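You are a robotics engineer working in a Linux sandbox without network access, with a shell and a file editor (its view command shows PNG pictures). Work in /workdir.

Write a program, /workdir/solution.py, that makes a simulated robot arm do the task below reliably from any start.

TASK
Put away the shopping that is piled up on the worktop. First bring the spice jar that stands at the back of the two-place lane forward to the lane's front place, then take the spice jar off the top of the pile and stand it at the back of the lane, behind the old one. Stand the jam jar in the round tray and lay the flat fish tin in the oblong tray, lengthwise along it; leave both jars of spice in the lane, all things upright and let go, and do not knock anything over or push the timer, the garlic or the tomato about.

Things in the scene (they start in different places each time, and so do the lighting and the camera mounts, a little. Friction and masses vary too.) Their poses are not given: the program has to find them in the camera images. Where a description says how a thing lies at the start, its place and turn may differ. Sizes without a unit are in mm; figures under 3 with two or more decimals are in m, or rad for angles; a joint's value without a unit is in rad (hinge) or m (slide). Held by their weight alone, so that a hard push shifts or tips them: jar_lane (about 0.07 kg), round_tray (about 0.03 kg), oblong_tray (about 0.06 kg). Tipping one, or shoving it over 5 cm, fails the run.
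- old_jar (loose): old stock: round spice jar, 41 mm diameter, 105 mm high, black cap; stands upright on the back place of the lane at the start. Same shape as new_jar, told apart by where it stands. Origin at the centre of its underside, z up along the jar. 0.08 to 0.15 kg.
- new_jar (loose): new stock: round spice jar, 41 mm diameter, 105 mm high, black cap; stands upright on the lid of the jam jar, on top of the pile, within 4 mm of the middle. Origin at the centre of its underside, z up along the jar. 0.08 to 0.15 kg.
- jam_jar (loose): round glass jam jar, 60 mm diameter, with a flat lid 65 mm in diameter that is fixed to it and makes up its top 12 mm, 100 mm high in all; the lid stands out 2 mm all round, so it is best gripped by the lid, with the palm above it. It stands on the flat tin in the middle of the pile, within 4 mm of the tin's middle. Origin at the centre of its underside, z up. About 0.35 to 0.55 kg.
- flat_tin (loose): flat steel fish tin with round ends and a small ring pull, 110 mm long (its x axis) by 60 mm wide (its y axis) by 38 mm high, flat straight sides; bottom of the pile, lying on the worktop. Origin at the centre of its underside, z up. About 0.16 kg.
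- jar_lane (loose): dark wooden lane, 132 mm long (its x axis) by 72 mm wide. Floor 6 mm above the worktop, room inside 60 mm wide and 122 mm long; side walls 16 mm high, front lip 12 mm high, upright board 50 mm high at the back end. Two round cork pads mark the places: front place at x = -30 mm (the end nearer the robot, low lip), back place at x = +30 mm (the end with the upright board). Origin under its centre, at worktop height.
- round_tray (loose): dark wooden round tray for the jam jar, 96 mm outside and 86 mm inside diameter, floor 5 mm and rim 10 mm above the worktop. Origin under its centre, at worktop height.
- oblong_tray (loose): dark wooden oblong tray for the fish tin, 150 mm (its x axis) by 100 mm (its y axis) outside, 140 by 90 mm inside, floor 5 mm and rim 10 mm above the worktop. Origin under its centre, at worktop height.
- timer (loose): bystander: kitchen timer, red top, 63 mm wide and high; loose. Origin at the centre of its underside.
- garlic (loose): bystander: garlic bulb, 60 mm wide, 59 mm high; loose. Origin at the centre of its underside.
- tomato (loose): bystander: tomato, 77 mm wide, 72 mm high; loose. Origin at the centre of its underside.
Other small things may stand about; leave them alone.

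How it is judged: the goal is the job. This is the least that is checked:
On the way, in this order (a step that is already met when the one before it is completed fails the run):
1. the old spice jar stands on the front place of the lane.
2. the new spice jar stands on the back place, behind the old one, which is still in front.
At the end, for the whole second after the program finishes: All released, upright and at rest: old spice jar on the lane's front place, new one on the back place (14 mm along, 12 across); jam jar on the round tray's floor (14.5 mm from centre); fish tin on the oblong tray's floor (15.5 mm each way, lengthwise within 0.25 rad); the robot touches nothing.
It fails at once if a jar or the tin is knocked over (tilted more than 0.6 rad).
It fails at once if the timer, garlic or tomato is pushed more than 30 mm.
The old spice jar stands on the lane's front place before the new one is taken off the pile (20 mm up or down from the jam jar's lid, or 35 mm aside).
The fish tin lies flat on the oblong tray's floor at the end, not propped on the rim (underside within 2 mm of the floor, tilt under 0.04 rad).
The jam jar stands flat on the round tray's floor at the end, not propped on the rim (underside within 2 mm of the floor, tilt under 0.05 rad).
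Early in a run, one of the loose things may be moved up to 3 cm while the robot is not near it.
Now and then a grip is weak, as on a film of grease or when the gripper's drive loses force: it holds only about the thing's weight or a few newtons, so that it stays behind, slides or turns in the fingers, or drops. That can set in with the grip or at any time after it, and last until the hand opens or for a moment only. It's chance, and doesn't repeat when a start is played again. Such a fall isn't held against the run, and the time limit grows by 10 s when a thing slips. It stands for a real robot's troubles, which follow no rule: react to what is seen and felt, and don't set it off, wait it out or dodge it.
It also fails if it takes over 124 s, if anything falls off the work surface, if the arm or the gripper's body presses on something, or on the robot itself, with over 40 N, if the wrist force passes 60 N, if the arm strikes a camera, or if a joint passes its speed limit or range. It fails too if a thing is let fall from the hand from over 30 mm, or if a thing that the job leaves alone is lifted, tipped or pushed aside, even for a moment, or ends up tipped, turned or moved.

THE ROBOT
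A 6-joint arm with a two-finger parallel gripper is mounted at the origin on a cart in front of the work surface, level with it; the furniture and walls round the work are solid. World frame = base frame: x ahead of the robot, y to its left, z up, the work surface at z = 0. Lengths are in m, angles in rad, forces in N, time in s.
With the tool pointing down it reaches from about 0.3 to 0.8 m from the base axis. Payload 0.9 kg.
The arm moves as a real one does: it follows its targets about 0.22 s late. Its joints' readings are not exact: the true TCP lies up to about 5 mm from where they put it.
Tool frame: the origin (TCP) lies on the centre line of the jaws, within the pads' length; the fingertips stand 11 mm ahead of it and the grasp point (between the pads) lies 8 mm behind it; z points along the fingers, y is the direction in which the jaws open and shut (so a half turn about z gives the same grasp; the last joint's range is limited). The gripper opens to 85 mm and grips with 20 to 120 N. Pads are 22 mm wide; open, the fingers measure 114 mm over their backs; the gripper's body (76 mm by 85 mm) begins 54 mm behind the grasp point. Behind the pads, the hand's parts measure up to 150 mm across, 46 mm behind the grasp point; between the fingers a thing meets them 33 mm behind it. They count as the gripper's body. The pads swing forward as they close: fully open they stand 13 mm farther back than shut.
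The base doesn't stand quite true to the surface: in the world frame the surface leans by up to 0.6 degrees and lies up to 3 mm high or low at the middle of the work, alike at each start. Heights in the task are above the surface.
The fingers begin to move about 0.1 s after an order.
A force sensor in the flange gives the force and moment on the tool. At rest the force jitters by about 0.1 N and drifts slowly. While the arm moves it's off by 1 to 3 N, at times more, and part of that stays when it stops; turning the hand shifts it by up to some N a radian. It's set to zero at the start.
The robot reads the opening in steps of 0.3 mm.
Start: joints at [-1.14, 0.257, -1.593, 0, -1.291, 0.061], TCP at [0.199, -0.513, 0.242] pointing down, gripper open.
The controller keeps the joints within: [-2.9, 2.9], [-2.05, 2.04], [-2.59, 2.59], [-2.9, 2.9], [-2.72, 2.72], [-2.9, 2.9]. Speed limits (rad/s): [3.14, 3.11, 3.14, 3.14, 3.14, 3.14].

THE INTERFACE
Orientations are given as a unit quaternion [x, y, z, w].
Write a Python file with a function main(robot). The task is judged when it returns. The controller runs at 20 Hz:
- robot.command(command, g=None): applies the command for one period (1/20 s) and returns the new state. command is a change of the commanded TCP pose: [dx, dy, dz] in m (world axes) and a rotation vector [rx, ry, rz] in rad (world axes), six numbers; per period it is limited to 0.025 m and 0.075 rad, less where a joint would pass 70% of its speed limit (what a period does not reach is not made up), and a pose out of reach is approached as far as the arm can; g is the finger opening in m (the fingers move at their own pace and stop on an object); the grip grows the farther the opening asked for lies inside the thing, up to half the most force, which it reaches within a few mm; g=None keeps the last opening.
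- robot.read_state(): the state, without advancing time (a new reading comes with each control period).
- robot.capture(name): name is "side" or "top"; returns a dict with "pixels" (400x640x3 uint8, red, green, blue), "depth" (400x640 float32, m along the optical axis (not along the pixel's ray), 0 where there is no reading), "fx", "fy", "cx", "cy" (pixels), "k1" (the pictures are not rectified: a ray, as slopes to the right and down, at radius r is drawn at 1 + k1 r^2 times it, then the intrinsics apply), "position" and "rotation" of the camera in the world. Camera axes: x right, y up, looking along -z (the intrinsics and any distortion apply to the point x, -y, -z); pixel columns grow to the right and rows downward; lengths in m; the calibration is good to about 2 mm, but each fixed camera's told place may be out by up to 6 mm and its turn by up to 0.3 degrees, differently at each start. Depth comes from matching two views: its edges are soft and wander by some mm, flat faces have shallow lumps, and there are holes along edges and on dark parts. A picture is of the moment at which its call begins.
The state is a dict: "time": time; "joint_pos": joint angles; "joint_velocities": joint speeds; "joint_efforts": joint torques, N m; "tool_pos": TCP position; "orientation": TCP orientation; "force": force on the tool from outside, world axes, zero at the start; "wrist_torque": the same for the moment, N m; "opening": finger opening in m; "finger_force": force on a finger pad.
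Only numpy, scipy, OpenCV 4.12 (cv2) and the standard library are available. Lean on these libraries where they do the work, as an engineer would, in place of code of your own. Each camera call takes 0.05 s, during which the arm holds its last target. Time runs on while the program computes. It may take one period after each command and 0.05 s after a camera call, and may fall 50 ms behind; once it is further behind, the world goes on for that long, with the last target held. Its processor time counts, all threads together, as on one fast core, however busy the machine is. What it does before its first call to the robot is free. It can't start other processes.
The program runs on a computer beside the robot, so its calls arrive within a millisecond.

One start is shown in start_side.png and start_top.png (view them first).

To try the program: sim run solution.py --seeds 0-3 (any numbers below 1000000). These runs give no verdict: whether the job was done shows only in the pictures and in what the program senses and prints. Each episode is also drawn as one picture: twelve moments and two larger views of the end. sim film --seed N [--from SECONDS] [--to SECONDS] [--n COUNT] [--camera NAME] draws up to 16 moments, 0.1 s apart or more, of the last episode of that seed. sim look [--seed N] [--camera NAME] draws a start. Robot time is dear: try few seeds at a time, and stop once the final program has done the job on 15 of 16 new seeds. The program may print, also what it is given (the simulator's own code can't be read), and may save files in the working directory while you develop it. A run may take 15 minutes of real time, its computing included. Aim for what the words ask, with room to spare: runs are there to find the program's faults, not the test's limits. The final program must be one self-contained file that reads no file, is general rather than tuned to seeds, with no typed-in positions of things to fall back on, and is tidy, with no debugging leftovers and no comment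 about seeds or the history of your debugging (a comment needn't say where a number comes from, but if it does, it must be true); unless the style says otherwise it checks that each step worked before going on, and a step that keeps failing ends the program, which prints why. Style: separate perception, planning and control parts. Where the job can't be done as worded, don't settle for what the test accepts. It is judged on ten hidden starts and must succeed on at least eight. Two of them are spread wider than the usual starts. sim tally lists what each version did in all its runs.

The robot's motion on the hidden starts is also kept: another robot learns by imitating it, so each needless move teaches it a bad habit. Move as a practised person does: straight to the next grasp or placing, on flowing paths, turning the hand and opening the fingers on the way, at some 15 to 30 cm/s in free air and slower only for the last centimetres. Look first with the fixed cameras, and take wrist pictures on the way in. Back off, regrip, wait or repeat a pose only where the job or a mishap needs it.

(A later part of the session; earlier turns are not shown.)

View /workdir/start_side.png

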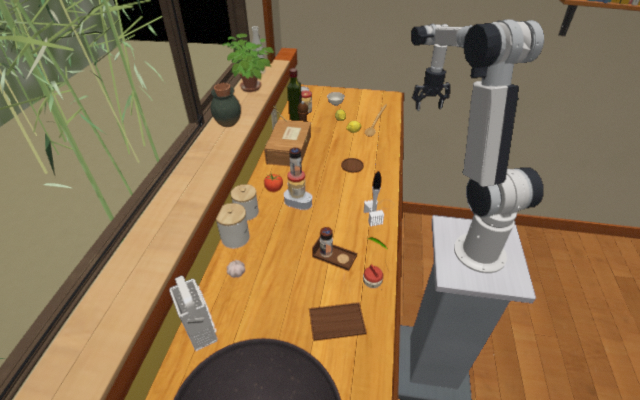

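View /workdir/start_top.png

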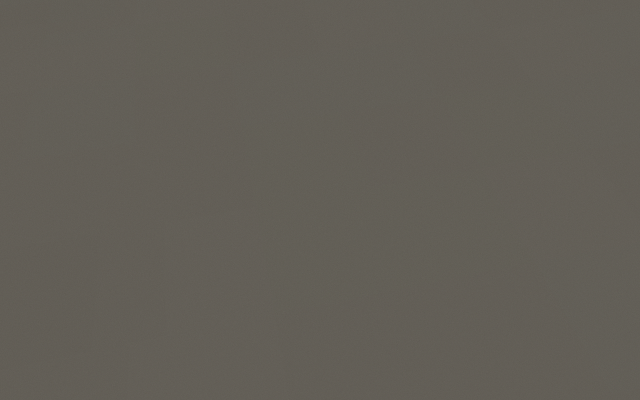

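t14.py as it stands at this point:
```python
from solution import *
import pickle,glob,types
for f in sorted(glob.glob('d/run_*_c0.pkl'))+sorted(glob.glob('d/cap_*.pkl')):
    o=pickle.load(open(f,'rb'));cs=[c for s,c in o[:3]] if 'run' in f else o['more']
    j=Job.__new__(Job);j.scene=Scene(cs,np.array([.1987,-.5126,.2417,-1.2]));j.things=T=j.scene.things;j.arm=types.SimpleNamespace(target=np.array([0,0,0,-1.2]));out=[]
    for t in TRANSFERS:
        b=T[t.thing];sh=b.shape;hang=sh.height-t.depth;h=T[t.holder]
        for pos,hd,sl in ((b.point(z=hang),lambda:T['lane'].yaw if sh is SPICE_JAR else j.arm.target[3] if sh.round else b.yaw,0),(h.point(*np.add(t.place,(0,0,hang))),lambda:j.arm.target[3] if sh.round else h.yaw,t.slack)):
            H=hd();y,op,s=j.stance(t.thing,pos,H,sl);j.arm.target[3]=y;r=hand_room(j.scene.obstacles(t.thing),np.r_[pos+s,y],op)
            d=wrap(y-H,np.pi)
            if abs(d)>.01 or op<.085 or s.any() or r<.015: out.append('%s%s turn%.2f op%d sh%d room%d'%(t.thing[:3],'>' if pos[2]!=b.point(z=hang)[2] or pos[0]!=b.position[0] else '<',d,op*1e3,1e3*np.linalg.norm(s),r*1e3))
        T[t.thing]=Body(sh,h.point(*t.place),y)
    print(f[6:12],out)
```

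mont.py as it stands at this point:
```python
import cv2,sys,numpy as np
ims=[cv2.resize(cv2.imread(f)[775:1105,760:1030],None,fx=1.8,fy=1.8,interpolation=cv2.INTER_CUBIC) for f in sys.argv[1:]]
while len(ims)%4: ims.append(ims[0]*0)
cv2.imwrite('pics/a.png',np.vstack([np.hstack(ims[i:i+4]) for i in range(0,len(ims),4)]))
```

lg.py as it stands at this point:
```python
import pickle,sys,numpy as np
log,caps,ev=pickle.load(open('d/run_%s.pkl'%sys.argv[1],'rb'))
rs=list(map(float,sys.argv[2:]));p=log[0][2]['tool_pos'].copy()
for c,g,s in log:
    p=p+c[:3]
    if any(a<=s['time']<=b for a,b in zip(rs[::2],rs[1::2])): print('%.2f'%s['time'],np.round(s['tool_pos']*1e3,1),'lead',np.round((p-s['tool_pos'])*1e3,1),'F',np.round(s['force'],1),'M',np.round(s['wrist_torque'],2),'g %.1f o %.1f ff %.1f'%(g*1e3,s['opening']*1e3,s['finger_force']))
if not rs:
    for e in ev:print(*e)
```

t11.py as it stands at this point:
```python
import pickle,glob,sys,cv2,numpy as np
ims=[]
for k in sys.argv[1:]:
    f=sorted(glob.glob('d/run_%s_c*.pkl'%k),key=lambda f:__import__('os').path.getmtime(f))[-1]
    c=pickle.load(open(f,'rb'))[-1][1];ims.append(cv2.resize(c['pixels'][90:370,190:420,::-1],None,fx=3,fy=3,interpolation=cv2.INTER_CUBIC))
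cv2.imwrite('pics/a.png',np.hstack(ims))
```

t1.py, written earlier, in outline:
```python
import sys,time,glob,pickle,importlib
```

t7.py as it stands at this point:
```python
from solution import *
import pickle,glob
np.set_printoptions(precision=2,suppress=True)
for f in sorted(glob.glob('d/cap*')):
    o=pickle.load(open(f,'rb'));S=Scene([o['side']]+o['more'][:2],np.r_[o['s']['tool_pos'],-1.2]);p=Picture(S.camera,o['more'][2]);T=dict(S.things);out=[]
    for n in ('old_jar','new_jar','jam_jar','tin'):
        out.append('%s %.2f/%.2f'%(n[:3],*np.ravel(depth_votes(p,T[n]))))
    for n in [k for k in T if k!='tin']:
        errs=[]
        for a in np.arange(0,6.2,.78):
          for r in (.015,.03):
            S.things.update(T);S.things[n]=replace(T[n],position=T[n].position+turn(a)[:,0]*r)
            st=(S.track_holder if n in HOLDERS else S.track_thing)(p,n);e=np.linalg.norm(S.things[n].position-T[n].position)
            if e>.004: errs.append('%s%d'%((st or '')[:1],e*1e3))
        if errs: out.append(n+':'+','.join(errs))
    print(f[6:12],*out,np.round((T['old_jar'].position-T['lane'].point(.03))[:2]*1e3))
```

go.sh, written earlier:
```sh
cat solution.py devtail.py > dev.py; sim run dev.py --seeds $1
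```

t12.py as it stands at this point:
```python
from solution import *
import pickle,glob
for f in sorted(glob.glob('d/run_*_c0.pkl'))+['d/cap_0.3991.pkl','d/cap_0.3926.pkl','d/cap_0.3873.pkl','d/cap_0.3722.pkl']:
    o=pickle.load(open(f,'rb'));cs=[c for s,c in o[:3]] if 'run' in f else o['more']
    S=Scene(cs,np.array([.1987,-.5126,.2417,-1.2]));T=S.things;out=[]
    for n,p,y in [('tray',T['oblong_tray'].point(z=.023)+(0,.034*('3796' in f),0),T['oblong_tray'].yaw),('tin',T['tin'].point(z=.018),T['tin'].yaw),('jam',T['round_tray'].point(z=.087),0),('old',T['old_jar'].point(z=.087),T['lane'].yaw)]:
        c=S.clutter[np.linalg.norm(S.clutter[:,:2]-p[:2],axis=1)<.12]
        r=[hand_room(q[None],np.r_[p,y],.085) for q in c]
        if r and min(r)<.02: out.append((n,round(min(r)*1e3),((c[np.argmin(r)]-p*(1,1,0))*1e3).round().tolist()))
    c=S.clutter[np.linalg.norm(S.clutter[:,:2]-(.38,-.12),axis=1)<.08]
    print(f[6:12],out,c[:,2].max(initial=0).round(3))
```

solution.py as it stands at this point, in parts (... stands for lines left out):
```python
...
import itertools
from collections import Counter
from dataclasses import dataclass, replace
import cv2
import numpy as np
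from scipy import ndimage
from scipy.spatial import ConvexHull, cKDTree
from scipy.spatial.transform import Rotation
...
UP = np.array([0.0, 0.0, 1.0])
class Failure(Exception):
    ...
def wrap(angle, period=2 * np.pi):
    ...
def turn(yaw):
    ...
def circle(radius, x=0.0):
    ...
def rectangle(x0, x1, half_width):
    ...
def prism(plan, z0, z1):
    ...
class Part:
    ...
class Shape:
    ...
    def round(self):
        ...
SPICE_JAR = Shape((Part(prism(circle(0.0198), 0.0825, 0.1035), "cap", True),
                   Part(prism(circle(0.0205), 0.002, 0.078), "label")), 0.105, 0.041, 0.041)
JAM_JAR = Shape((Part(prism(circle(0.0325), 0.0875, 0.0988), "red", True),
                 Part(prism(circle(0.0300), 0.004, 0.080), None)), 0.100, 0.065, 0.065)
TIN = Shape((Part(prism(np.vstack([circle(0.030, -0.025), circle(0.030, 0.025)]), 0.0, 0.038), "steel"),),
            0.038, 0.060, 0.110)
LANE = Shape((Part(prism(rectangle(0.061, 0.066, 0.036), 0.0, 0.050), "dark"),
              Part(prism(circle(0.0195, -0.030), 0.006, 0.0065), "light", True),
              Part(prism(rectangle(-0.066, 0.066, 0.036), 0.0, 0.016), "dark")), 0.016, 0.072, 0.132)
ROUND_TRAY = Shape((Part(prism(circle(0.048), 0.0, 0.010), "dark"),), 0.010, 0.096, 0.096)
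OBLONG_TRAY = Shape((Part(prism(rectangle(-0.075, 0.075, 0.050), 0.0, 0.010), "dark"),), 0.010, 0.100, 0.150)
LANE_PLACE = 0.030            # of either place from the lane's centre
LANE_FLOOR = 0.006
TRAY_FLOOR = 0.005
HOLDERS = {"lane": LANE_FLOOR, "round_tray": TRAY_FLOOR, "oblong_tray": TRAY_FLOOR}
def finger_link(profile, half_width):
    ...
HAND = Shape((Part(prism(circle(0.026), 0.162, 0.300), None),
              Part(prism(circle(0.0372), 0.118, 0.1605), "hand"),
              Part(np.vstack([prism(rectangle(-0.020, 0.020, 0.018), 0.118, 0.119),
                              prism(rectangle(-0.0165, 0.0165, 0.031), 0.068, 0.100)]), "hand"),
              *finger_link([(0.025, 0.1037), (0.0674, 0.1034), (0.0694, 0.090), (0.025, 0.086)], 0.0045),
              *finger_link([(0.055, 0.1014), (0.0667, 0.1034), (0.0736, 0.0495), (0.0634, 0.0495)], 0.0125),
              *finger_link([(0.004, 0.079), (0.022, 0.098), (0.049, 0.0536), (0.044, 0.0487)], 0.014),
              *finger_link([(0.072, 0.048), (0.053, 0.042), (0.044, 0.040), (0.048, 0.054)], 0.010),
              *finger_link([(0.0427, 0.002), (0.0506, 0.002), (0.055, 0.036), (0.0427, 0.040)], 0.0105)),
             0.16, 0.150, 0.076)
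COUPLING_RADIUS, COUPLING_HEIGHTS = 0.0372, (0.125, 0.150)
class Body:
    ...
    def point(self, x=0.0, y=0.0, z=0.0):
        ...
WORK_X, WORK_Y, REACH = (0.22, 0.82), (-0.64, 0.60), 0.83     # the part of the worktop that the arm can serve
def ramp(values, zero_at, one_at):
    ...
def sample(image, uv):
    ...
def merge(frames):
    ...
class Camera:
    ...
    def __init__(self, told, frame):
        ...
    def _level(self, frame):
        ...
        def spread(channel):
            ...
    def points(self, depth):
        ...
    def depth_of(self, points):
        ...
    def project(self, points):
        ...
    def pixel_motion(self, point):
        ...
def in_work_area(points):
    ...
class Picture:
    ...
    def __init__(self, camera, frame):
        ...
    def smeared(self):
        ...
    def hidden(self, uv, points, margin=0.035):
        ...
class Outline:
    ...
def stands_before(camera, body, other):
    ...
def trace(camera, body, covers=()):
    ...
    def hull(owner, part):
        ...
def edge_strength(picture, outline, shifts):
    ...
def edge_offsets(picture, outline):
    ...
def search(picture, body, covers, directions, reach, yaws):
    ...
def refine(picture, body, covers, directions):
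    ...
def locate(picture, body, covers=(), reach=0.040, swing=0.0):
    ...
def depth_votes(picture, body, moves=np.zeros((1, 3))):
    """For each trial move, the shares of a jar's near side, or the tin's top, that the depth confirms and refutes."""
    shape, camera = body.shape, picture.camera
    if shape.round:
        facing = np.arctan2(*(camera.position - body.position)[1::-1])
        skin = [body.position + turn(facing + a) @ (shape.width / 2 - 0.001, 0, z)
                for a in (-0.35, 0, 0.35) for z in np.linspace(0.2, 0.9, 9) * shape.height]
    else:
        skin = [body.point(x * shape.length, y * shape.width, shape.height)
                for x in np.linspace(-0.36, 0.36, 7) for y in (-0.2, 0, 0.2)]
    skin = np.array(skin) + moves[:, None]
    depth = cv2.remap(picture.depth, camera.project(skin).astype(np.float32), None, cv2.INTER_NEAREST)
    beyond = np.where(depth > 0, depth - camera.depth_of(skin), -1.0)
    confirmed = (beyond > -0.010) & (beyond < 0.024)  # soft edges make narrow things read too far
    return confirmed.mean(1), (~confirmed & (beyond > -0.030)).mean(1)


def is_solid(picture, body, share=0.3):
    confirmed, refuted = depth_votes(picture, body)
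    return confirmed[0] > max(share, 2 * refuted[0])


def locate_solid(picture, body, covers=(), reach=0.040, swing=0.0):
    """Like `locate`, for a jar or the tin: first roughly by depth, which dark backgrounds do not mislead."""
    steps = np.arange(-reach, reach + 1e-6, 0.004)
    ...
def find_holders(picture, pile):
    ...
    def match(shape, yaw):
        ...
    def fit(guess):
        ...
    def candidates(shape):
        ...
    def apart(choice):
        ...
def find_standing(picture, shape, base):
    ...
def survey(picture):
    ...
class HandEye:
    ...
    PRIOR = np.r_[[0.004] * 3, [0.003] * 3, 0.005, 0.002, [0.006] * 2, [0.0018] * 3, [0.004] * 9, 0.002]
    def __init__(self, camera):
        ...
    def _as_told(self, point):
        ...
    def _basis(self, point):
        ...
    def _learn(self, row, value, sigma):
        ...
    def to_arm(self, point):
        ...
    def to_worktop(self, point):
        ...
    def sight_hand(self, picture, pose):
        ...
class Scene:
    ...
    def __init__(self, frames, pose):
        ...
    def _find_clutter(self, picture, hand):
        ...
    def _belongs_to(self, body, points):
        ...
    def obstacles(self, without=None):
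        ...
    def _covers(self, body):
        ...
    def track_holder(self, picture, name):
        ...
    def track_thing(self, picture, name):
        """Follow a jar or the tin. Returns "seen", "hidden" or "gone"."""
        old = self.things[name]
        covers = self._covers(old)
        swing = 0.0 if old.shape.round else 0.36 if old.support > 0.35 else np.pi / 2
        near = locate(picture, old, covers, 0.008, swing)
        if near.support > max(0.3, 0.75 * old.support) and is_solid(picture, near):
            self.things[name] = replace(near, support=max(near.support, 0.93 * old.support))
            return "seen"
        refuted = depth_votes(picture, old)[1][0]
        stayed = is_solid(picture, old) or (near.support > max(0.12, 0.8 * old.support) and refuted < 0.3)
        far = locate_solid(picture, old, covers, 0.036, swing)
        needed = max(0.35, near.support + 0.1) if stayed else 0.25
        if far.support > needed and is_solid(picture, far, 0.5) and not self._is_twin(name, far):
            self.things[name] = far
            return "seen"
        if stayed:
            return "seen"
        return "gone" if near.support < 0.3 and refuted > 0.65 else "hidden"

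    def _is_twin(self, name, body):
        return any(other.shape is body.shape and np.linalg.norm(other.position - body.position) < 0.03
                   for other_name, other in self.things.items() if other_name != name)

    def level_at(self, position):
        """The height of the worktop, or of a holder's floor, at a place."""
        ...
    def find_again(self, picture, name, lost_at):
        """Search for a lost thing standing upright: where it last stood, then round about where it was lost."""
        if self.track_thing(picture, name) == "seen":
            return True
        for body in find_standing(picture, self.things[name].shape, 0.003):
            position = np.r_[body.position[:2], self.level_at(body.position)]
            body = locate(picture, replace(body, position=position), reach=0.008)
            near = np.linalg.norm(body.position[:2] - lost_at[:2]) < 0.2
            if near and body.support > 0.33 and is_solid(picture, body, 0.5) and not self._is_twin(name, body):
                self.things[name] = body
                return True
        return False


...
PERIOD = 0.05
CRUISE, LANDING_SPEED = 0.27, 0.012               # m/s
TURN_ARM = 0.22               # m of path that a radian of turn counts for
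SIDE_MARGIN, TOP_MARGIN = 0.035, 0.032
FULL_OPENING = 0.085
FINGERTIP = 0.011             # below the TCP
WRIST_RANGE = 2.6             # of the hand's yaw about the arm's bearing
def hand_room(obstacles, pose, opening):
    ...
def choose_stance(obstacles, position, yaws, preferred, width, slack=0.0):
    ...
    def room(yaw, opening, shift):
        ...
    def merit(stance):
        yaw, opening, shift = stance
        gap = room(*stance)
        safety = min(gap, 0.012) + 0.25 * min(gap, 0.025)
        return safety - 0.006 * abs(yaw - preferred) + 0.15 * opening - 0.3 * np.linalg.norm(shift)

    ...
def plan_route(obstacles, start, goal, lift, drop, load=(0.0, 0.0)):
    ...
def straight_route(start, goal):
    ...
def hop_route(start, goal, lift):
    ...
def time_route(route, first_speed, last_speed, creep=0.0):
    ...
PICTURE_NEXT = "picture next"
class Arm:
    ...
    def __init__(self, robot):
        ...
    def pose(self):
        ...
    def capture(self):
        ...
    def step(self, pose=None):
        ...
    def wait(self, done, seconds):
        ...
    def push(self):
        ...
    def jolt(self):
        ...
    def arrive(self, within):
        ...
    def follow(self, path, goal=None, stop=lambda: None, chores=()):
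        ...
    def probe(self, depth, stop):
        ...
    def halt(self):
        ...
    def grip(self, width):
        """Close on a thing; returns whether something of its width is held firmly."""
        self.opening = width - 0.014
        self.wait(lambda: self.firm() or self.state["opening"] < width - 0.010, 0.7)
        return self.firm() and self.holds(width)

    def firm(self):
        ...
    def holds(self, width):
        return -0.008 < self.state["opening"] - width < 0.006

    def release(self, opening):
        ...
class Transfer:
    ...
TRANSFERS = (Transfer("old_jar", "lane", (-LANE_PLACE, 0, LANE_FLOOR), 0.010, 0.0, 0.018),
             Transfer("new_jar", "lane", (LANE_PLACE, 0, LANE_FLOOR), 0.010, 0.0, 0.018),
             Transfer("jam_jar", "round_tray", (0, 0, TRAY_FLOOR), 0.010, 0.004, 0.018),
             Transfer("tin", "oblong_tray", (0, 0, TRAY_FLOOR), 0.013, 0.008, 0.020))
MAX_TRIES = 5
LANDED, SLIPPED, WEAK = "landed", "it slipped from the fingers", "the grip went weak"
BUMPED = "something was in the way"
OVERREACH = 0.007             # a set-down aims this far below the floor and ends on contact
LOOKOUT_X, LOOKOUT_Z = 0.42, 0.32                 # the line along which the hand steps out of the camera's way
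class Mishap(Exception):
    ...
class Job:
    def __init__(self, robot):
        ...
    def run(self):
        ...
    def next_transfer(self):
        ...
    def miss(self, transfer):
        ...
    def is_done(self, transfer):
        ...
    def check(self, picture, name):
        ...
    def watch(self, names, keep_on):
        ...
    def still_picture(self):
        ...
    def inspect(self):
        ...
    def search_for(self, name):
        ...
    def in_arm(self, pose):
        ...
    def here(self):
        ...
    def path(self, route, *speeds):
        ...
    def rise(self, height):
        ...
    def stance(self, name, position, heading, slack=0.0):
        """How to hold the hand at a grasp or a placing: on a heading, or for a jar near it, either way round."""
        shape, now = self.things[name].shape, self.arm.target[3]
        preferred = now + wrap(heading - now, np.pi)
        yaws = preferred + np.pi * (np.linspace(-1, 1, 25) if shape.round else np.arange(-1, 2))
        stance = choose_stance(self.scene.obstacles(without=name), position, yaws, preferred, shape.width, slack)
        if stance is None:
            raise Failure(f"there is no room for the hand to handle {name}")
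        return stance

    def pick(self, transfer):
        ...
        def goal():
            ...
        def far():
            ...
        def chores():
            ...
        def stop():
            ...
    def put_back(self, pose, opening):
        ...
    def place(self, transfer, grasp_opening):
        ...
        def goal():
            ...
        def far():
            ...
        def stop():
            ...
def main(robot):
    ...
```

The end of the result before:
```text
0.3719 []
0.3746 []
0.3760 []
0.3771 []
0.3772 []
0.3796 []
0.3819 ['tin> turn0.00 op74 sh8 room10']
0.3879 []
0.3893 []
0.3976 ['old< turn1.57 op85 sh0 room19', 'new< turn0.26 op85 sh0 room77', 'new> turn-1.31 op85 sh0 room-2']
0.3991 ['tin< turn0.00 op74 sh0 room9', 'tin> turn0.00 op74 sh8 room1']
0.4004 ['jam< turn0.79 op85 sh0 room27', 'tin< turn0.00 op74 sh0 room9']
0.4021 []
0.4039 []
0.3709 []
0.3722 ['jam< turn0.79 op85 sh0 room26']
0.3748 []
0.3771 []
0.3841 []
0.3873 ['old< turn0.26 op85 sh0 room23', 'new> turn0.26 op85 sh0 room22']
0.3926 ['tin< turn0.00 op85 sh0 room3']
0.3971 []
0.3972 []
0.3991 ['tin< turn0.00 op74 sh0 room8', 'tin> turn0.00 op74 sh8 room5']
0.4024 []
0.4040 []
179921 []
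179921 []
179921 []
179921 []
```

```bash
cd /workdir; cat > t15.py <<'E'
from solution import *
import pickle
o=pickle.load(open('d/run_0.3976_c0.pkl','rb'));S=Scene([c for s,c in o[:3]],np.array([.1987,-.5126,.2417,-1.2]));T=S.things;h=T['lane'];print(h.position,h.yaw)
T['old_jar']=Body(SPICE_JAR,h.point(-.03,0,.006));p=h.point(.03,0,.093)
ob=S.obstacles('new_jar');jar=ob[len(S.clutter):]
for y in np.arange(-1.57,1.6,.13): print('%.2f'%y,[[round(1e3*hand_room(q,np.r_[p,h.yaw+y],op)) for q in (S.clutter,jar)] for op in (.085,.055)])
log=pickle.load(open('d/run_0.3976.pkl','rb'))[0]
for c,g,s in log:
    if any(abs(s['time']-t)<.03 for t in(5.8,7.9,12.9,18.5,18.8)):M=Rotation.from_quat(s['orientation']).as_matrix();print(s['time'],np.arctan2(M[1,0],M[0,0])-h.yaw,g,s['force'])
c=S.clutter[np.linalg.norm(S.clutter[:,:2]-p[:2],axis=1)<.065];print(((c-p*(1,1,0))*1e3).round())
E
python3 t15.py
```

```text
[0.52845465 0.4375152  0.        ] -0.11951061625119808
-1.57 [[18, -11], [18, -2]]
-1.44 [[16, -12], [16, -3]]
-1.31 [[11, -11], [11, -3]]
-1.18 [[8, -8], [8, -2]]
-1.05 [[4, -2], [4, 1]]
-0.92 [[3, 4], [3, 4]]
-0.79 [[-2, 10], [0, 10]]
-0.66 [[-6, 15], [-3, 15]]
-0.53 [[-7, 19], [-6, 19]]
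-0.40 [[-12, 22], [-8, 22]]
-0.27 [[-14, 22], [-12, 22]]
-0.14 [[-12, 24], [-11, 24]]
-0.01 [[-11, 24], [-11, 24]]
0.12 [[-14, 24], [-13, 24]]
0.25 [[-16, 22], [-12, 22]]
0.38 [[-10, 22], [-10, 22]]
0.51 [[-8, 20], [-3, 20]]
0.64 [[-8, 16], [-3, 16]]
0.77 [[-4, 11], [0, 11]]
0.90 [[0, 5], [1, 5]]
1.03 [[4, -2], [4, 1]]
1.16 [[7, -7], [7, -2]]
1.29 [[8, -11], [8, -3]]
1.42 [[11, -12], [11, -3]]
1.55 [[17, -10], [17, -2]]
5.8167 -1.570590817329667 0.027000000000000003 [-1.40456014  0.71804565 12.61906546]
7.9167 -1.5705162461710285 0.085 [-1.82761473 -0.28308115  8.33027576]
12.9167 -2.877242871080905 0.027000000000000003 [ 0.9676291   1.80579963 14.05465314]
18.5167 -1.0432351344814594 0.085 [0.28342595 0.05283033 0.90218669]
18.8167 -1.0432431883574251 0.085 [ 0.43267241 -0.02183225 -1.16841498]
[[-22.  56. 129.]
 [-10.  53. 130.]
 [-10.  58. 149.]
 [ -7.  58. 149.]
 [  4.  55. 135.]
 [  2.  57. 150.]
 [ 13.  45. 119.]
 [ 20.  55. 150.]
 [ 19.  57. 150.]
 [ 27.  56. 150.]
 [ 32.  56. 151.]]
```

```bash
cd /workdir; sed -i 's/np.linspace(-1, 1, 25)/np.linspace(-1, 1, 49)/; s/safety = min(gap, 0.012) + 0.25 \* min(gap, 0.025)/safety = 2 * min(gap, 0.005) + min(gap, 0.012) + 0.25 * min(gap, 0.025)/' solution.py; python3 t14.py | grep -v '\[\]'; sim run solution.py --seeds 300-307 | tee r1.txt | grep -v -E "drawn|printed"; python3 mont.py $(grep -o '/workdir/pics/film.*' r1.txt)
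```

View /workdir/pics/a.png

```text
0.3819 ['tin> turn0.00 op74 sh8 room10']
0.3976 ['old< turn-1.44 op85 sh0 room18', 'old> turn-0.13 op85 sh0 room17', 'new< turn0.26 op85 sh0 room77', 'new> turn-1.18 op85 sh0 room2']
0.3991 ['tin< turn0.00 op74 sh0 room9', 'tin> turn0.00 op74 sh8 room1']
0.4004 ['jam< turn0.79 op85 sh0 room27', 'tin< turn0.00 op74 sh0 room9']
0.3722 ['jam< turn0.79 op85 sh0 room26']
0.3873 ['old< turn0.26 op85 sh0 room23', 'new> turn0.26 op85 sh0 room22']
0.3926 ['tin< turn0.00 op85 sh0 room3']
0.3991 ['tin< turn0.00 op74 sh0 room8', 'tin> turn0.00 op74 sh8 room5']
seed 300: ran (32.04 s, 0.39 s of it while the program computed)
  peaks (forces smoothed over 0.04 s; joint_speed as a share of its limit): {'wrist_N': 27.18, 'joint_speed': 0.39}
    Put away: old_jar (0 mm off centre), new_jar (2 mm off centre), jam_jar (6 mm off centre), tin (0 mm off centre)
seed 301: ran (28.85 s, 0.75 s of it while the program computed)
  peaks (forces smoothed over 0.04 s; joint_speed as a share of its limit): {'wrist_N': 24.0, 'joint_speed': 0.33}
    new_jar: the grip went weak
    Put away: old_jar (1 mm off centre), new_jar (1 mm off centre), jam_jar (1 mm off centre), tin (1 mm off centre)
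seed 302: ran (31.48 s, 0.43 s of it while the program computed)
  peaks (forces smoothed over 0.04 s; joint_speed as a share of its limit): {'wrist_N': 22.78, 'joint_speed': 0.33}
    Put away: old_jar (0 mm off centre), new_jar (2 mm off centre), jam_jar (2 mm off centre), tin (4 mm off centre)
seed 303: ran (33.97 s, 0.37 s of it while the program computed)
  peaks (forces smoothed over 0.04 s; joint_speed as a share of its limit): {'wrist_N': 21.82, 'joint_speed': 0.41}
    tin: the grip went weak
    Put away: old_jar (0 mm off centre), new_jar (1 mm off centre), jam_jar (1 mm off centre), tin (2 mm off centre)
seed 304: ran (32.73 s, 0.23 s of it while the program computed)
  peaks (forces smoothed over 0.04 s; joint_speed as a share of its limit): {'wrist_N': 22.98, 'joint_speed': 0.27}
    tin: the grip went weak
    Put away: old_jar (1 mm off centre), new_jar (1 mm off centre), jam_jar (0 mm off centre), tin (0 mm off centre)
seed 305: ran (29.82 s, 0.37 s of it while the program computed)
  peaks (forces smoothed over 0.04 s; joint_speed as a share of its limit): {'wrist_N': 21.54, 'joint_speed': 0.25}
    Put away: old_jar (0 mm off centre), new_jar (2 mm off centre), jam_jar (2 mm off centre), tin (2 mm off centre)
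seed 306: ran (30.77 s, 0.38 s of it while the program computed)
  peaks (forces smoothed over 0.04 s; joint_speed as a share of its limit): {'wrist_N': 22.46, 'joint_speed': 0.33}
    Put away: old_jar (0 mm off centre), new_jar (2 mm off centre), jam_jar (2 mm off centre), tin (3 mm off centre)
seed 307: ran (28.66 s, 0.41 s of it while the program computed)
  peaks (forces smoothed over 0.04 s; joint_speed as a share of its limit): {'wrist_N': 27.64, 'joint_speed': 0.35}
    Put away: old_jar (1 mm off centre), new_jar (3 mm off centre), jam_jar (2 mm off centre), tin (2 mm off centre)
8 run
```

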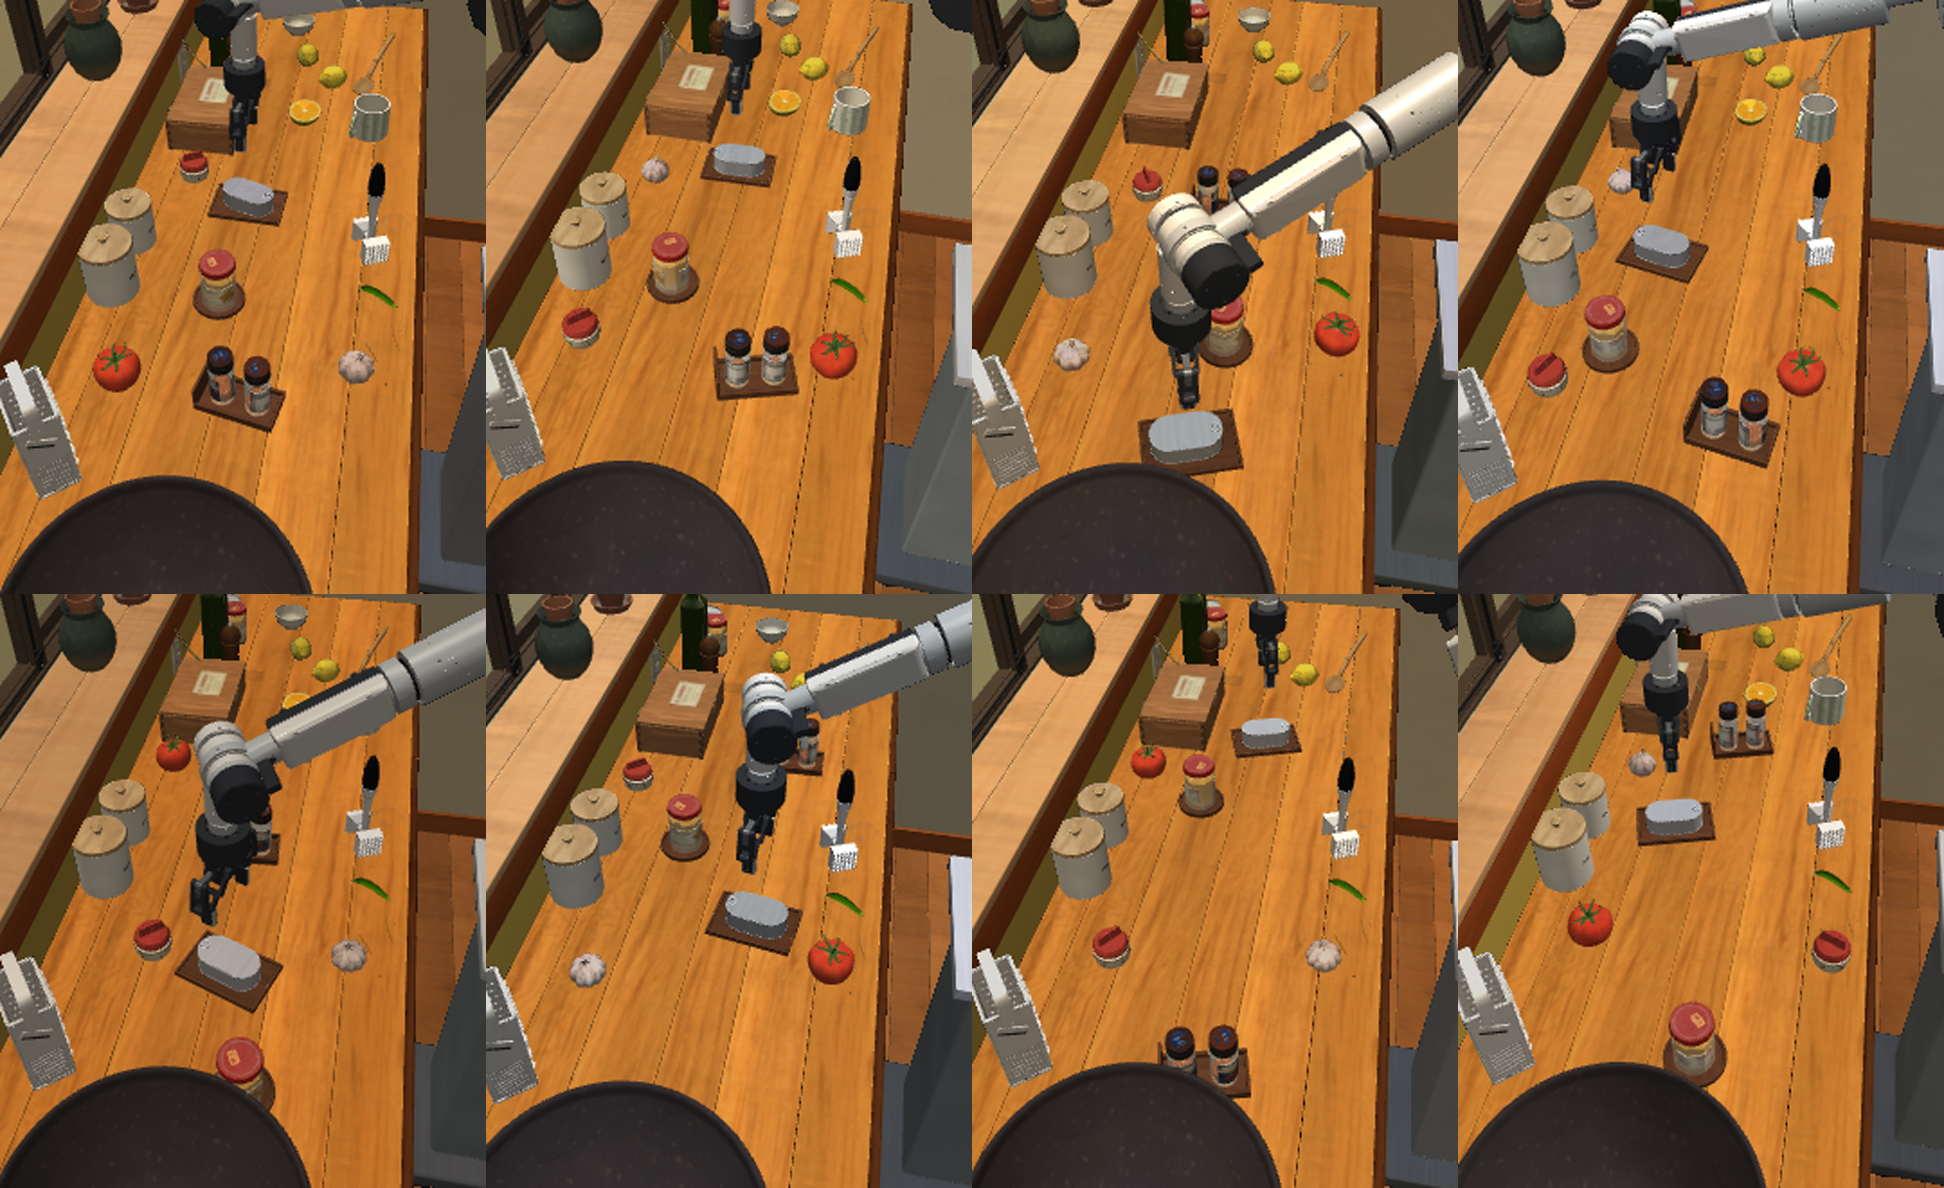

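```bash
cd /workdir; bash go.sh 300 | tee r2.txt; k=$(grep -o 'run_0.[0-9]*' r2.txt | cut -c5-); python3 lg.py $k | grep -E "oblong|tin|round|jam"; python3 t11.py $k; python3 - <<'E'
import cv2,numpy as np
a=cv2.imread('/workdir/pics/a.png')[200:500,200:500];b=cv2.imread('/workdir/pics/'+sorted(__import__('os').listdir('/workdir/pics'),key=lambda f:(not f.endswith('_300.png'),f))[0])[860:960,850:950]
cv2.imwrite('/workdir/pics/b.png',np.hstack([cv2.resize(x,(750,750),interpolation=cv2.INTER_CUBIC) for x in (a,b)]))
E
```

View /workdir/pics/b.png

```text
seed 300: ran (32.09 s, 0.39 s of it while the program computed)
  peaks (forces smoothed over 0.04 s; joint_speed as a share of its limit): {'wrist_N': 26.98, 'joint_speed': 0.39}
  printed:
    5.29 grip True 39.1 63 F [ 1.6  1.9 17.2] err [0.7, -0.1, 1.3]
    7.29 release at [518.0, 278.2, 94.2] Fz [-0.9 -1.  -1.9 10.2 11. ]
    10.44 grip True 39.1 66 F [-1.7  0.  22.1] err [0.4, -0.2, 1.2]
    13.69 release at [576.5, 268.1, 95.0] Fz [-0.4 -0.1  0.2  4.8  8.6]
    14.69 MOVED round_tray None [24.8, -0.4, 0.0] 0.3
    16.49 grip True 62.7 66 F [-1.  -0.3 22.5] err [0.8, -0.4, 1.7]
    18.69 release at [626.3, 64.8, 88.9] Fz [-3.  -3.5 -3.   1.3  6.7]
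    21.39 grip True 59.1 70 F [ 0.7  1.8 16.1] err [0.9, -0.2, 1.8]
    24.54 release at [621.7, -199.2, 24.4] Fz [-1.1 -1.   0.  11.  10.8]
    25.74 MOVED tin seen [-2.2, 9.0, 0.0] 0.47
    27.49 grip True 65.9 47 F [-6.9  3.4 35.8] err [0.7, -0.6, 1.8]
    29.49 release at [620.9, -199.9, 24.9] Fz [-1.2 -1.4 -1.   5.4 11. ]
    Put away: old_jar (0 mm off centre), new_jar (2 mm off centre), jam_jar (6 mm off centre), tin (3 mm off centre)
    30.69 END old_jar [-0.1, 0.4] s0.77 | new_jar [-0.2, 1.7] s0.71 | jam_jar [-2.4, 5.5] s0.84 | tin [0.0, -3.0] s0.81 yaw 0.00
    scale 0.0018 z0 -0.7 bias 0.8
    d/run_0.3928.pkl
seed 300 drawn, picture: /workdir/pics/film_74_300.png
1 run
14.64 track jam_jar hidden [0.0, 0.0, 0.0] 0.57
14.69 track round_tray None [24.8, -0.4, 0.0] 0.3
15.19 track jam_jar hidden [0.0, 0.0, 0.0] 0.57
15.24 track round_tray None [-1.3, 0.8, 0.0] 0.8
16.99 track round_tray None [0.0, 0.1, 0.0] 0.8
19.64 track tin seen [0.0, 0.0, 0.0] 0.7
19.69 track oblong_tray None [0.8, 0.1, 0.0] 0.73
19.74 track round_tray None [0.5, -1.6, 0.0] 0.74
19.79 track jam_jar seen [0.2, 0.3, 0.0] 0.64
20.19 track tin seen [-0.5, 0.0, 0.0] 0.65
20.24 track oblong_tray None [-0.6, -0.3, 0.0] 0.78
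20.29 track round_tray None [0.0, -0.0, 0.0] 0.69
20.34 track jam_jar seen [-0.9, 0.4, 0.0] 0.83
21.89 track oblong_tray None [0.2, 0.0, 0.0] 0.75
22.44 track oblong_tray None [0.1, 0.2, 0.0] 0.69
22.99 track oblong_tray None [-0.1, -0.8, 0.0] 0.66
25.74 track jam_jar seen [-1.5, 3.5, 0.0] 0.84
25.74 track tin seen [-2.2, 9.0, 0.0] 0.47
25.74 track round_tray None [-0.1, 0.1, 0.0] 0.64
25.74 track oblong_tray None [-0.7, -0.5, 0.0] 0.64
30.69 track jam_jar seen [0.0, 0.0, 0.0] 0.84
30.69 track tin seen [-1.1, 1.4, 0.0] 0.81
30.69 track round_tray None [0.1, -0.1, 0.0] 0.62
30.69 track oblong_tray None [-0.9, 3.9, 0.0] 0.66
```

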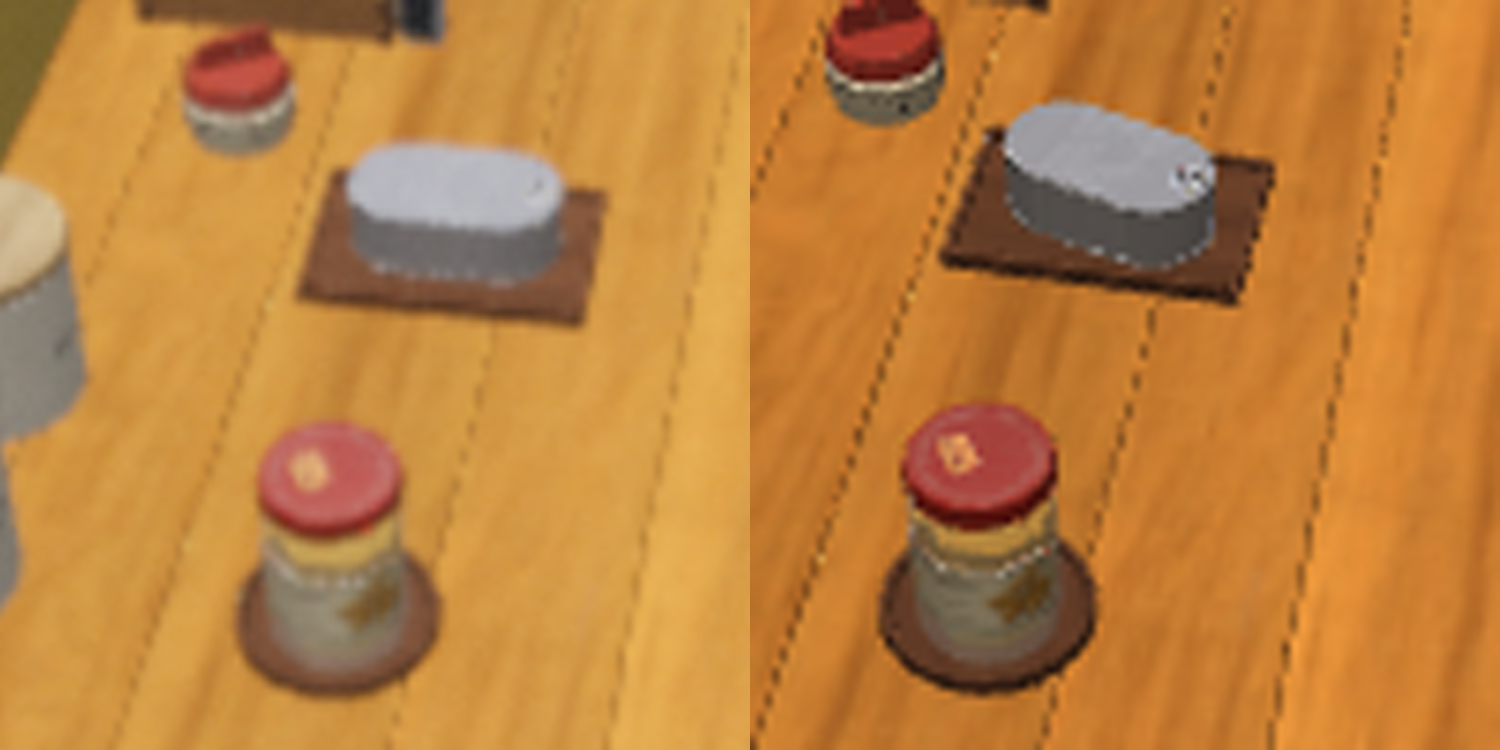

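```bash
cd /workdir; cat > t16.py <<'E'
import sys;sys.argv=['','solution','x']
from t1 import *
caps=sum((pickle.load(open(f,'rb')) for f in sorted(glob.glob('d/run_0.3928_c*.pkl'))),[])
S_=Scene([c for s,c in caps[:3]],np.array([.1987,-.5126,.2417,-1.2]));T=S_.things;print({n:(b.position.round(3),round(b.yaw,2),round(b.support,2)) for n,b in T.items()})
ims=[]
for s,c in caps:
    p=Picture(S_.camera,c)
    if 25<s['time']<28 or s['time']>30:
        b0=Body(TIN,np.array([.6217,-.1992,.005]),T['oblong_tray'].yaw)
        b=locate(p,b0,(),.008,.36);b1=locate(p,b0,(),.008,0);b2=refine(p,b0,(),np.eye(3)[:2])
        print(s['time'],[((x.position*1e3).round(1),round(x.yaw,2),round(x.support,2)) for x in (b,b1,b2)])
        if len(ims)<4: ims+=[draw(p,[(b,[])],b0.point(z=.02),25,22,10),draw(p,[(b2,[])],b0.point(z=.02),25,22,10)]
    if 14<s['time']<15.5: print(depth_votes(p,T['jam_jar']),locate(p,T['jam_jar'],(),.008));ims.append(draw(p,[(T['jam_jar'],[])],T['jam_jar'].point(z=.05),25,22,10))
cv2.imwrite('pics/a.png',np.vstack([np.hstack(ims[:2]),np.hstack(ims[2:4])]))
E
python3 t16.py | cut -c1-400 | grep -v "^  "
```

View /workdir/pics/a.png

```text
{'old_jar': (array([0.578, 0.272, 0.006]), np.float64(0.0), np.float64(0.7)), 'new_jar': (array([ 0.686, -0.015,  0.138]), np.float64(0.0), np.float64(0.69)), 'jam_jar': (array([ 0.687, -0.011,  0.038]), np.float64(0.0), np.float64(0.57)), 'tin': (array([ 0.686, -0.014,  0.   ]), np.float64(0.71), np.float64(0.7)), 'lane': (array([0.547, 0.273, 0.   ]), np.float64(-0.19), np.float64(0.62)), 'round
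(array([0.]), array([0.])) Body(shape=Shape(parts=(Part(vertices=array([[ 3.25000000e-02,  0.00000000e+00,  8.75000000e-02],
(array([0.07407407]), array([0.03703704])) Body(shape=Shape(parts=(Part(vertices=array([[ 3.25000000e-02,  0.00000000e+00,  8.75000000e-02],
25.7417 [(array([ 621.7, -197.8,    5. ]), np.float64(-0.05), np.float64(0.79)), (array([ 621.7, -197.8,    5. ]), np.float64(-0.05), np.float64(0.79)), (array([ 621.7, -197.8,    5. ]), np.float64(-0.05), np.float64(0.79))]
30.6917 [(array([ 619.7, -198.6,    5. ]), np.float64(0.02), np.float64(0.83)), (array([ 619.7, -198.6,    5. ]), np.float64(0.02), np.float64(0.83)), (array([ 619.7, -198.6,    5. ]), np.float64(0.02), np.float64(0.83))]
30.6917 [(array([ 619.8, -198.6,    5. ]), np.float64(0.03), np.float64(0.81)), (array([ 619.8, -198.6,    5. ]), np.float64(0.03), np.float64(0.81)), (array([ 619.8, -198.6,    5. ]), np.float64(0.03), np.float64(0.81))]
```

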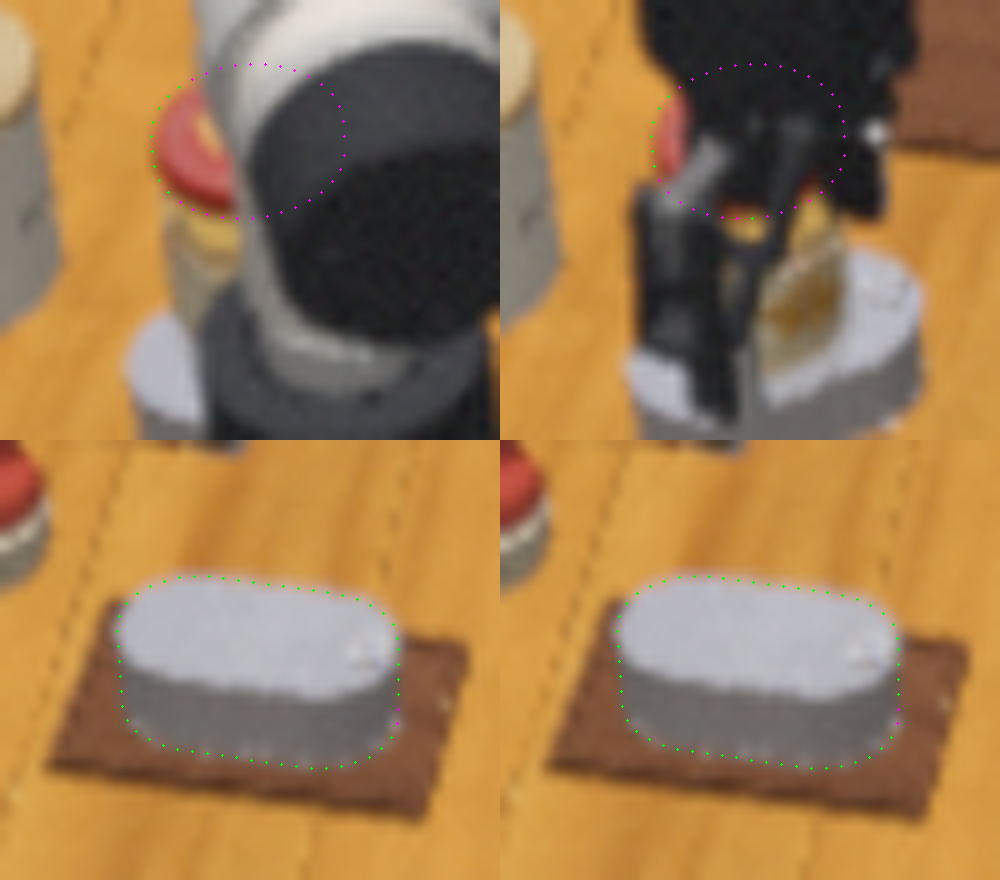

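```bash
cd /workdir; cat > t17.py <<'E'
from solution import *
import solution as M,pickle,glob
caps=sum((pickle.load(open(f,'rb')) for f in sorted(glob.glob('d/run_0.3928_c*.pkl'))),[])
S=Scene([c for s,c in caps[:3]],np.array([.1987,-.5126,.2417,-1.2]));T=S.things
p=Picture(S.camera,[c for s,c in caps if 25<s['time']<26][0]);T['jam_jar']=Body(JAM_JAR,np.array([.625,.068,.005]))
rng=np.random.default_rng(0);bad=0
for i in range(60):
    b=Body(TIN,np.array([.6217,-.1992,.005])+np.r_[rng.normal(0,.002,2),0],rng.normal(-.03,.04),.5);T['tin']=b
    r=S.track_thing(p,'tin');n=T['tin']
    if n.support<.7:
        bad+=1;near=locate(p,b,(),.008,.36);s0=search(p,b,(),np.eye(3)[:2],.008,b.yaw+np.linspace(-.36,.36,7))
        if bad<6:print(r,(n.position*1e3).round(),round(n.yaw,2),round(n.support,2),'near',round(near.support,2),np.round(depth_votes(p,near),2).ravel(),'search',(s0.position*1e3).round(),round(s0.yaw,2))
print('bad',bad)
for n in ('steel','other'):print(p.classes[n][188:200:1,305:320:3].round(1).T)
E
python3 t17.py
```

```text
seen [ 619. -190.    5.] 0.35 0.46 near 0.81 [0.57 0.43] search [ 622. -199.    5.] -0.0
seen [ 619. -188.    5.] 0.41 0.47 near 0.79 [0.57 0.43] search [ 622. -200.    5.] -0.02
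hidden [ 624. -197.    5.] -0.06 0.5 near 0.83 [0.57 0.43] search [ 620. -198.    5.] -0.06
seen [ 619. -190.    5.] 0.32 0.47 near 0.81 [0.57 0.43] search [ 623. -200.    5.] -0.03
hidden [ 617. -200.    5.] -0.08 0.5 near 0.83 [0.57 0.43] search [ 621. -199.    5.] 0.04
bad 60
[[1.  1.  1.  1.  0.  0.  0.  0.  0.  0.  0.  0. ]
 [1.  1.  1.  1.  1.  0.  0.  0.  0.  0.  0.  0. ]
 [1.  1.  1.  1.  1.  1.  0.  0.  0.  0.  0.  0. ]
 [1.  1.  1.  1.  1.  1.  0.  0.  0.  0.  0.  0. ]
 [1.  1.  1.  1.  1.  1.  0.3 0.  0.  0.  0.  0. ]]
[[1.  1.  1.  1.  1.  1.  1.  1.  1.  0.  0.  0. ]
 [1.  1.  1.  1.  1.  1.  1.  1.  1.  0.3 0.  0. ]
 [1.  1.  1.  1.  1.  1.  1.  1.  1.  0.5 0.  0. ]
 [1.  1.  1.  1.  1.  1.  1.  1.  1.  1.  0.  0. ]
 [1.  1.  1.  1.  1.  1.  1.  1.  1.  1.  0.3 0. ]]
```

```bash
cd /workdir; python3 - <<'E'
s=open('solution.py').read()
def rep(a,b):
    global s
    assert s.count(a)==1,(s.count(a),a)
    s=s.replace(a,b)
a=s.index("        if near.support > max(0.3, 0.75 * old.support) and is_solid");b=s.index("    def _is_twin")
s=s[:a]+'''        confirmed, refuted = np.ravel(depth_votes(picture, near))
        solid = confirmed > 0.25 and refuted < 0.65
        if solid and near.support > max(0.3, 0.75 * old.support):
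            self.things[name] = replace(near, support=max(near.support, 0.93 * old.support))
            return "seen"
        far = locate_solid(picture, old, covers, 0.036, swing)
        needed = max(0.4 if solid else 0.3, near.support + 0.1)
        if far.support > needed and is_solid(picture, far) and not self._is_twin(name, far):
            self.things[name] = far
            return "seen"
        if (solid and near.support > 0.15) or (near.support > max(0.12, 0.8 * old.support) and refuted < 0.3):
            return "seen"
        return "gone" if near.support < 0.35 and refuted > 0.65 else "hidden"

'''+s[b:]
rep('''def is_solid(picture, body, share=0.3):
    confirmed, refuted = depth_votes(picture, body)
    return confirmed[0] > max(share, 2 * refuted[0])''','''def is_solid(picture, body):
    return depth_votes(picture, body)[0][0] > 0.55''')
rep("is_solid(picture, body, 0.5)","is_solid(picture, body)")
rep("(beyond > -0.010)","(beyond > -0.013)")
rep('''self.wait(lambda: self.firm() or self.state["opening"] < width - 0.010, 0.7)''','''self.wait(lambda: (self.firm() and self.holds(width)) or self.state["opening"] < width - 0.010, 0.7)''')
rep("- width < 0.006","- width < 0.003")
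open('solution.py','w').write(s)
E
export OMP_NUM_THREADS=1; python3 t17.py | head -6;  python3 t7.py | cut -c1-200
cat > t18.py <<'E'
# replay every stored picture against the true resting places; report any wrong belief
from solution import *
import pickle,glob,os
rng=np.random.default_rng(0);N=0
for f in sorted(glob.glob('d/run_*_c0.pkl')):
    k=f[:-7];fs=[g for g in sorted(glob.glob(k+'_c*.pkl')) if abs(os.path.getmtime(g)-os.path.getmtime(f))<30];caps=sum((pickle.load(open(g,'rb')) for g in fs),[])
    log,_,ev=pickle.load(open(k+'.pkl','rb'))
    S=Scene([c for s,c in caps[:3]],np.array([.1987,-.5126,.2417,-1.2]));T0=dict(S.things)
    for s,c in caps[3:]:S.hand_eye.sight_hand(Picture(S.camera,c),np.r_[s['tool_pos'],np.arctan2(*Rotation.from_quat(s['orientation']).as_matrix()[1::-1,0])]) if s['opening']>.084 else 0
    rel=[log[i][2] for i in range(1,len(log)) if log[i][1]-log[i-1][1]>.02 and log[i][2]['finger_force']>30]
    gr=[log[i][2]['time'] for i in range(1,len(log)) if log[i][2]['finger_force']>30 and log[i-1][2]['finger_force']<=30 and log[i-3][2]['finger_force']<1]
    if len(rel)!=4 or len(gr)!=4: continue
    out=[]
    for s,c in caps[3:]:
        p=Picture(S.camera,c);T=dict(T0);names=[]
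        for i,(t,r,g) in enumerate(zip(TRANSFERS,rel,gr)):
            if s['time']>r['time']:
                T[t.thing]=Body(T0[t.thing].shape,np.r_[S.hand_eye.to_worktop(r['tool_pos'])[:2],t.place[2]],np.arctan2(*Rotation.from_quat(r['orientation']).as_matrix()[1::-1,0]),.5);names.append(t.thing)
            elif s['time']<g and (i==0 or s['time']>rel[i-1]['time']): names.append(t.thing)
        for n in names:
            S.things.update(T);r=S.track_thing(p,n);b=S.things[n];e=np.linalg.norm(b.position-T[n].position)*1e3;N+=1
            if r=='gone' or e>6 or (n=='tin' and abs(wrap(b.yaw-T[n].yaw,np.pi))>.1): out.append('%.1f %s %s %.0f s%.2f'%(s['time'],n,r,e,b.support))
    print(k[6:],out)
print(N)
E
python3 t18.py
```

```text
bad 0
[[1.  1.  1.  1.  0.  0.  0.  0.  0.  0.  0.  0. ]
 [1.  1.  1.  1.  1.  0.  0.  0.  0.  0.  0.  0. ]
 [1.  1.  1.  1.  1.  1.  0.  0.  0.  0.  0.  0. ]
 [1.  1.  1.  1.  1.  1.  0.  0.  0.  0.  0.  0. ]
 [1.  1.  1.  1.  1.  1.  0.3 0.  0.  0.  0.  0. ]]
0.3709 old 1.00/0.00 new 1.00/0.00 jam 0.96/0.04 tin 0.24/0.19 new_jar:s15 [1. 4.]
0.3722 old 0.96/0.00 new 0.96/0.00 jam 1.00/0.00 tin 0.14/0.19 [-1.  4.]
0.3748 old 1.00/0.00 new 0.93/0.04 jam 0.93/0.07 tin 0.24/0.14 [-0.  2.]
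0.3771 old 1.00/0.00 new 1.00/0.00 jam 1.00/0.00 tin 0.33/0.05 [2. 3.]
0.3841 old 1.00/0.00 new 0.93/0.07 jam 1.00/0.00 tin 0.29/0.10 [-1.  2.]
0.3873 old 1.00/0.00 new 0.89/0.11 jam 1.00/0.00 tin 0.29/0.19 new_jar:h30,s19,s14 [1. 1.]
0.3926 old 1.00/0.00 new 0.93/0.00 jam 1.00/0.00 tin 0.19/0.19 [4. 4.]
0.3971 old 1.00/0.00 new 0.89/0.11 jam 1.00/0.00 tin 0.24/0.24 new_jar:h30 [-3.  2.]
0.3972 old 0.96/0.04 new 1.00/0.00 jam 1.00/0.00 tin 0.29/0.24 new_jar:s10 [-1. -0.]
0.3991 old 0.96/0.00 new 0.70/0.30 jam 1.00/0.00 tin 0.24/0.19 new_jar:s6,h30,s12 [-1.  4.]
0.4024 old 1.00/0.00 new 0.89/0.04 jam 1.00/0.00 tin 0.19/0.24 [-4.  3.]
0.4040 old 1.00/0.00 new 0.96/0.00 jam 1.00/0.00 tin 0.24/0.19 new_jar:h30 [-0.  2.]
179921 old 1.00/0.00 new 1.00/0.00 jam 1.00/0.00 tin 0.29/0.05 [1. 2.]
179921 old 0.96/0.04 new 1.00/0.00 jam 1.00/0.00 tin 0.19/0.14 new_jar:s13,s13 [0. 3.]
179921 old 0.93/0.00 new 0.41/0.52 jam 1.00/0.00 tin 0.29/0.14 new_jar:s15,h30,h29,s34,g30,h29,h29,h30,s15,h30 [ 1. -1.]
179921 old 1.00/0.00 new 0.93/0.00 jam 1.00/0.00 tin 0.19/0.19 new_jar:s5 [5. 3.]
0.3719 []
0.3746 []
0.3760 []
0.3772 []
0.3819 []
0.3976 []
0.3991 []
0.4004 []
0.4021 []
474
```

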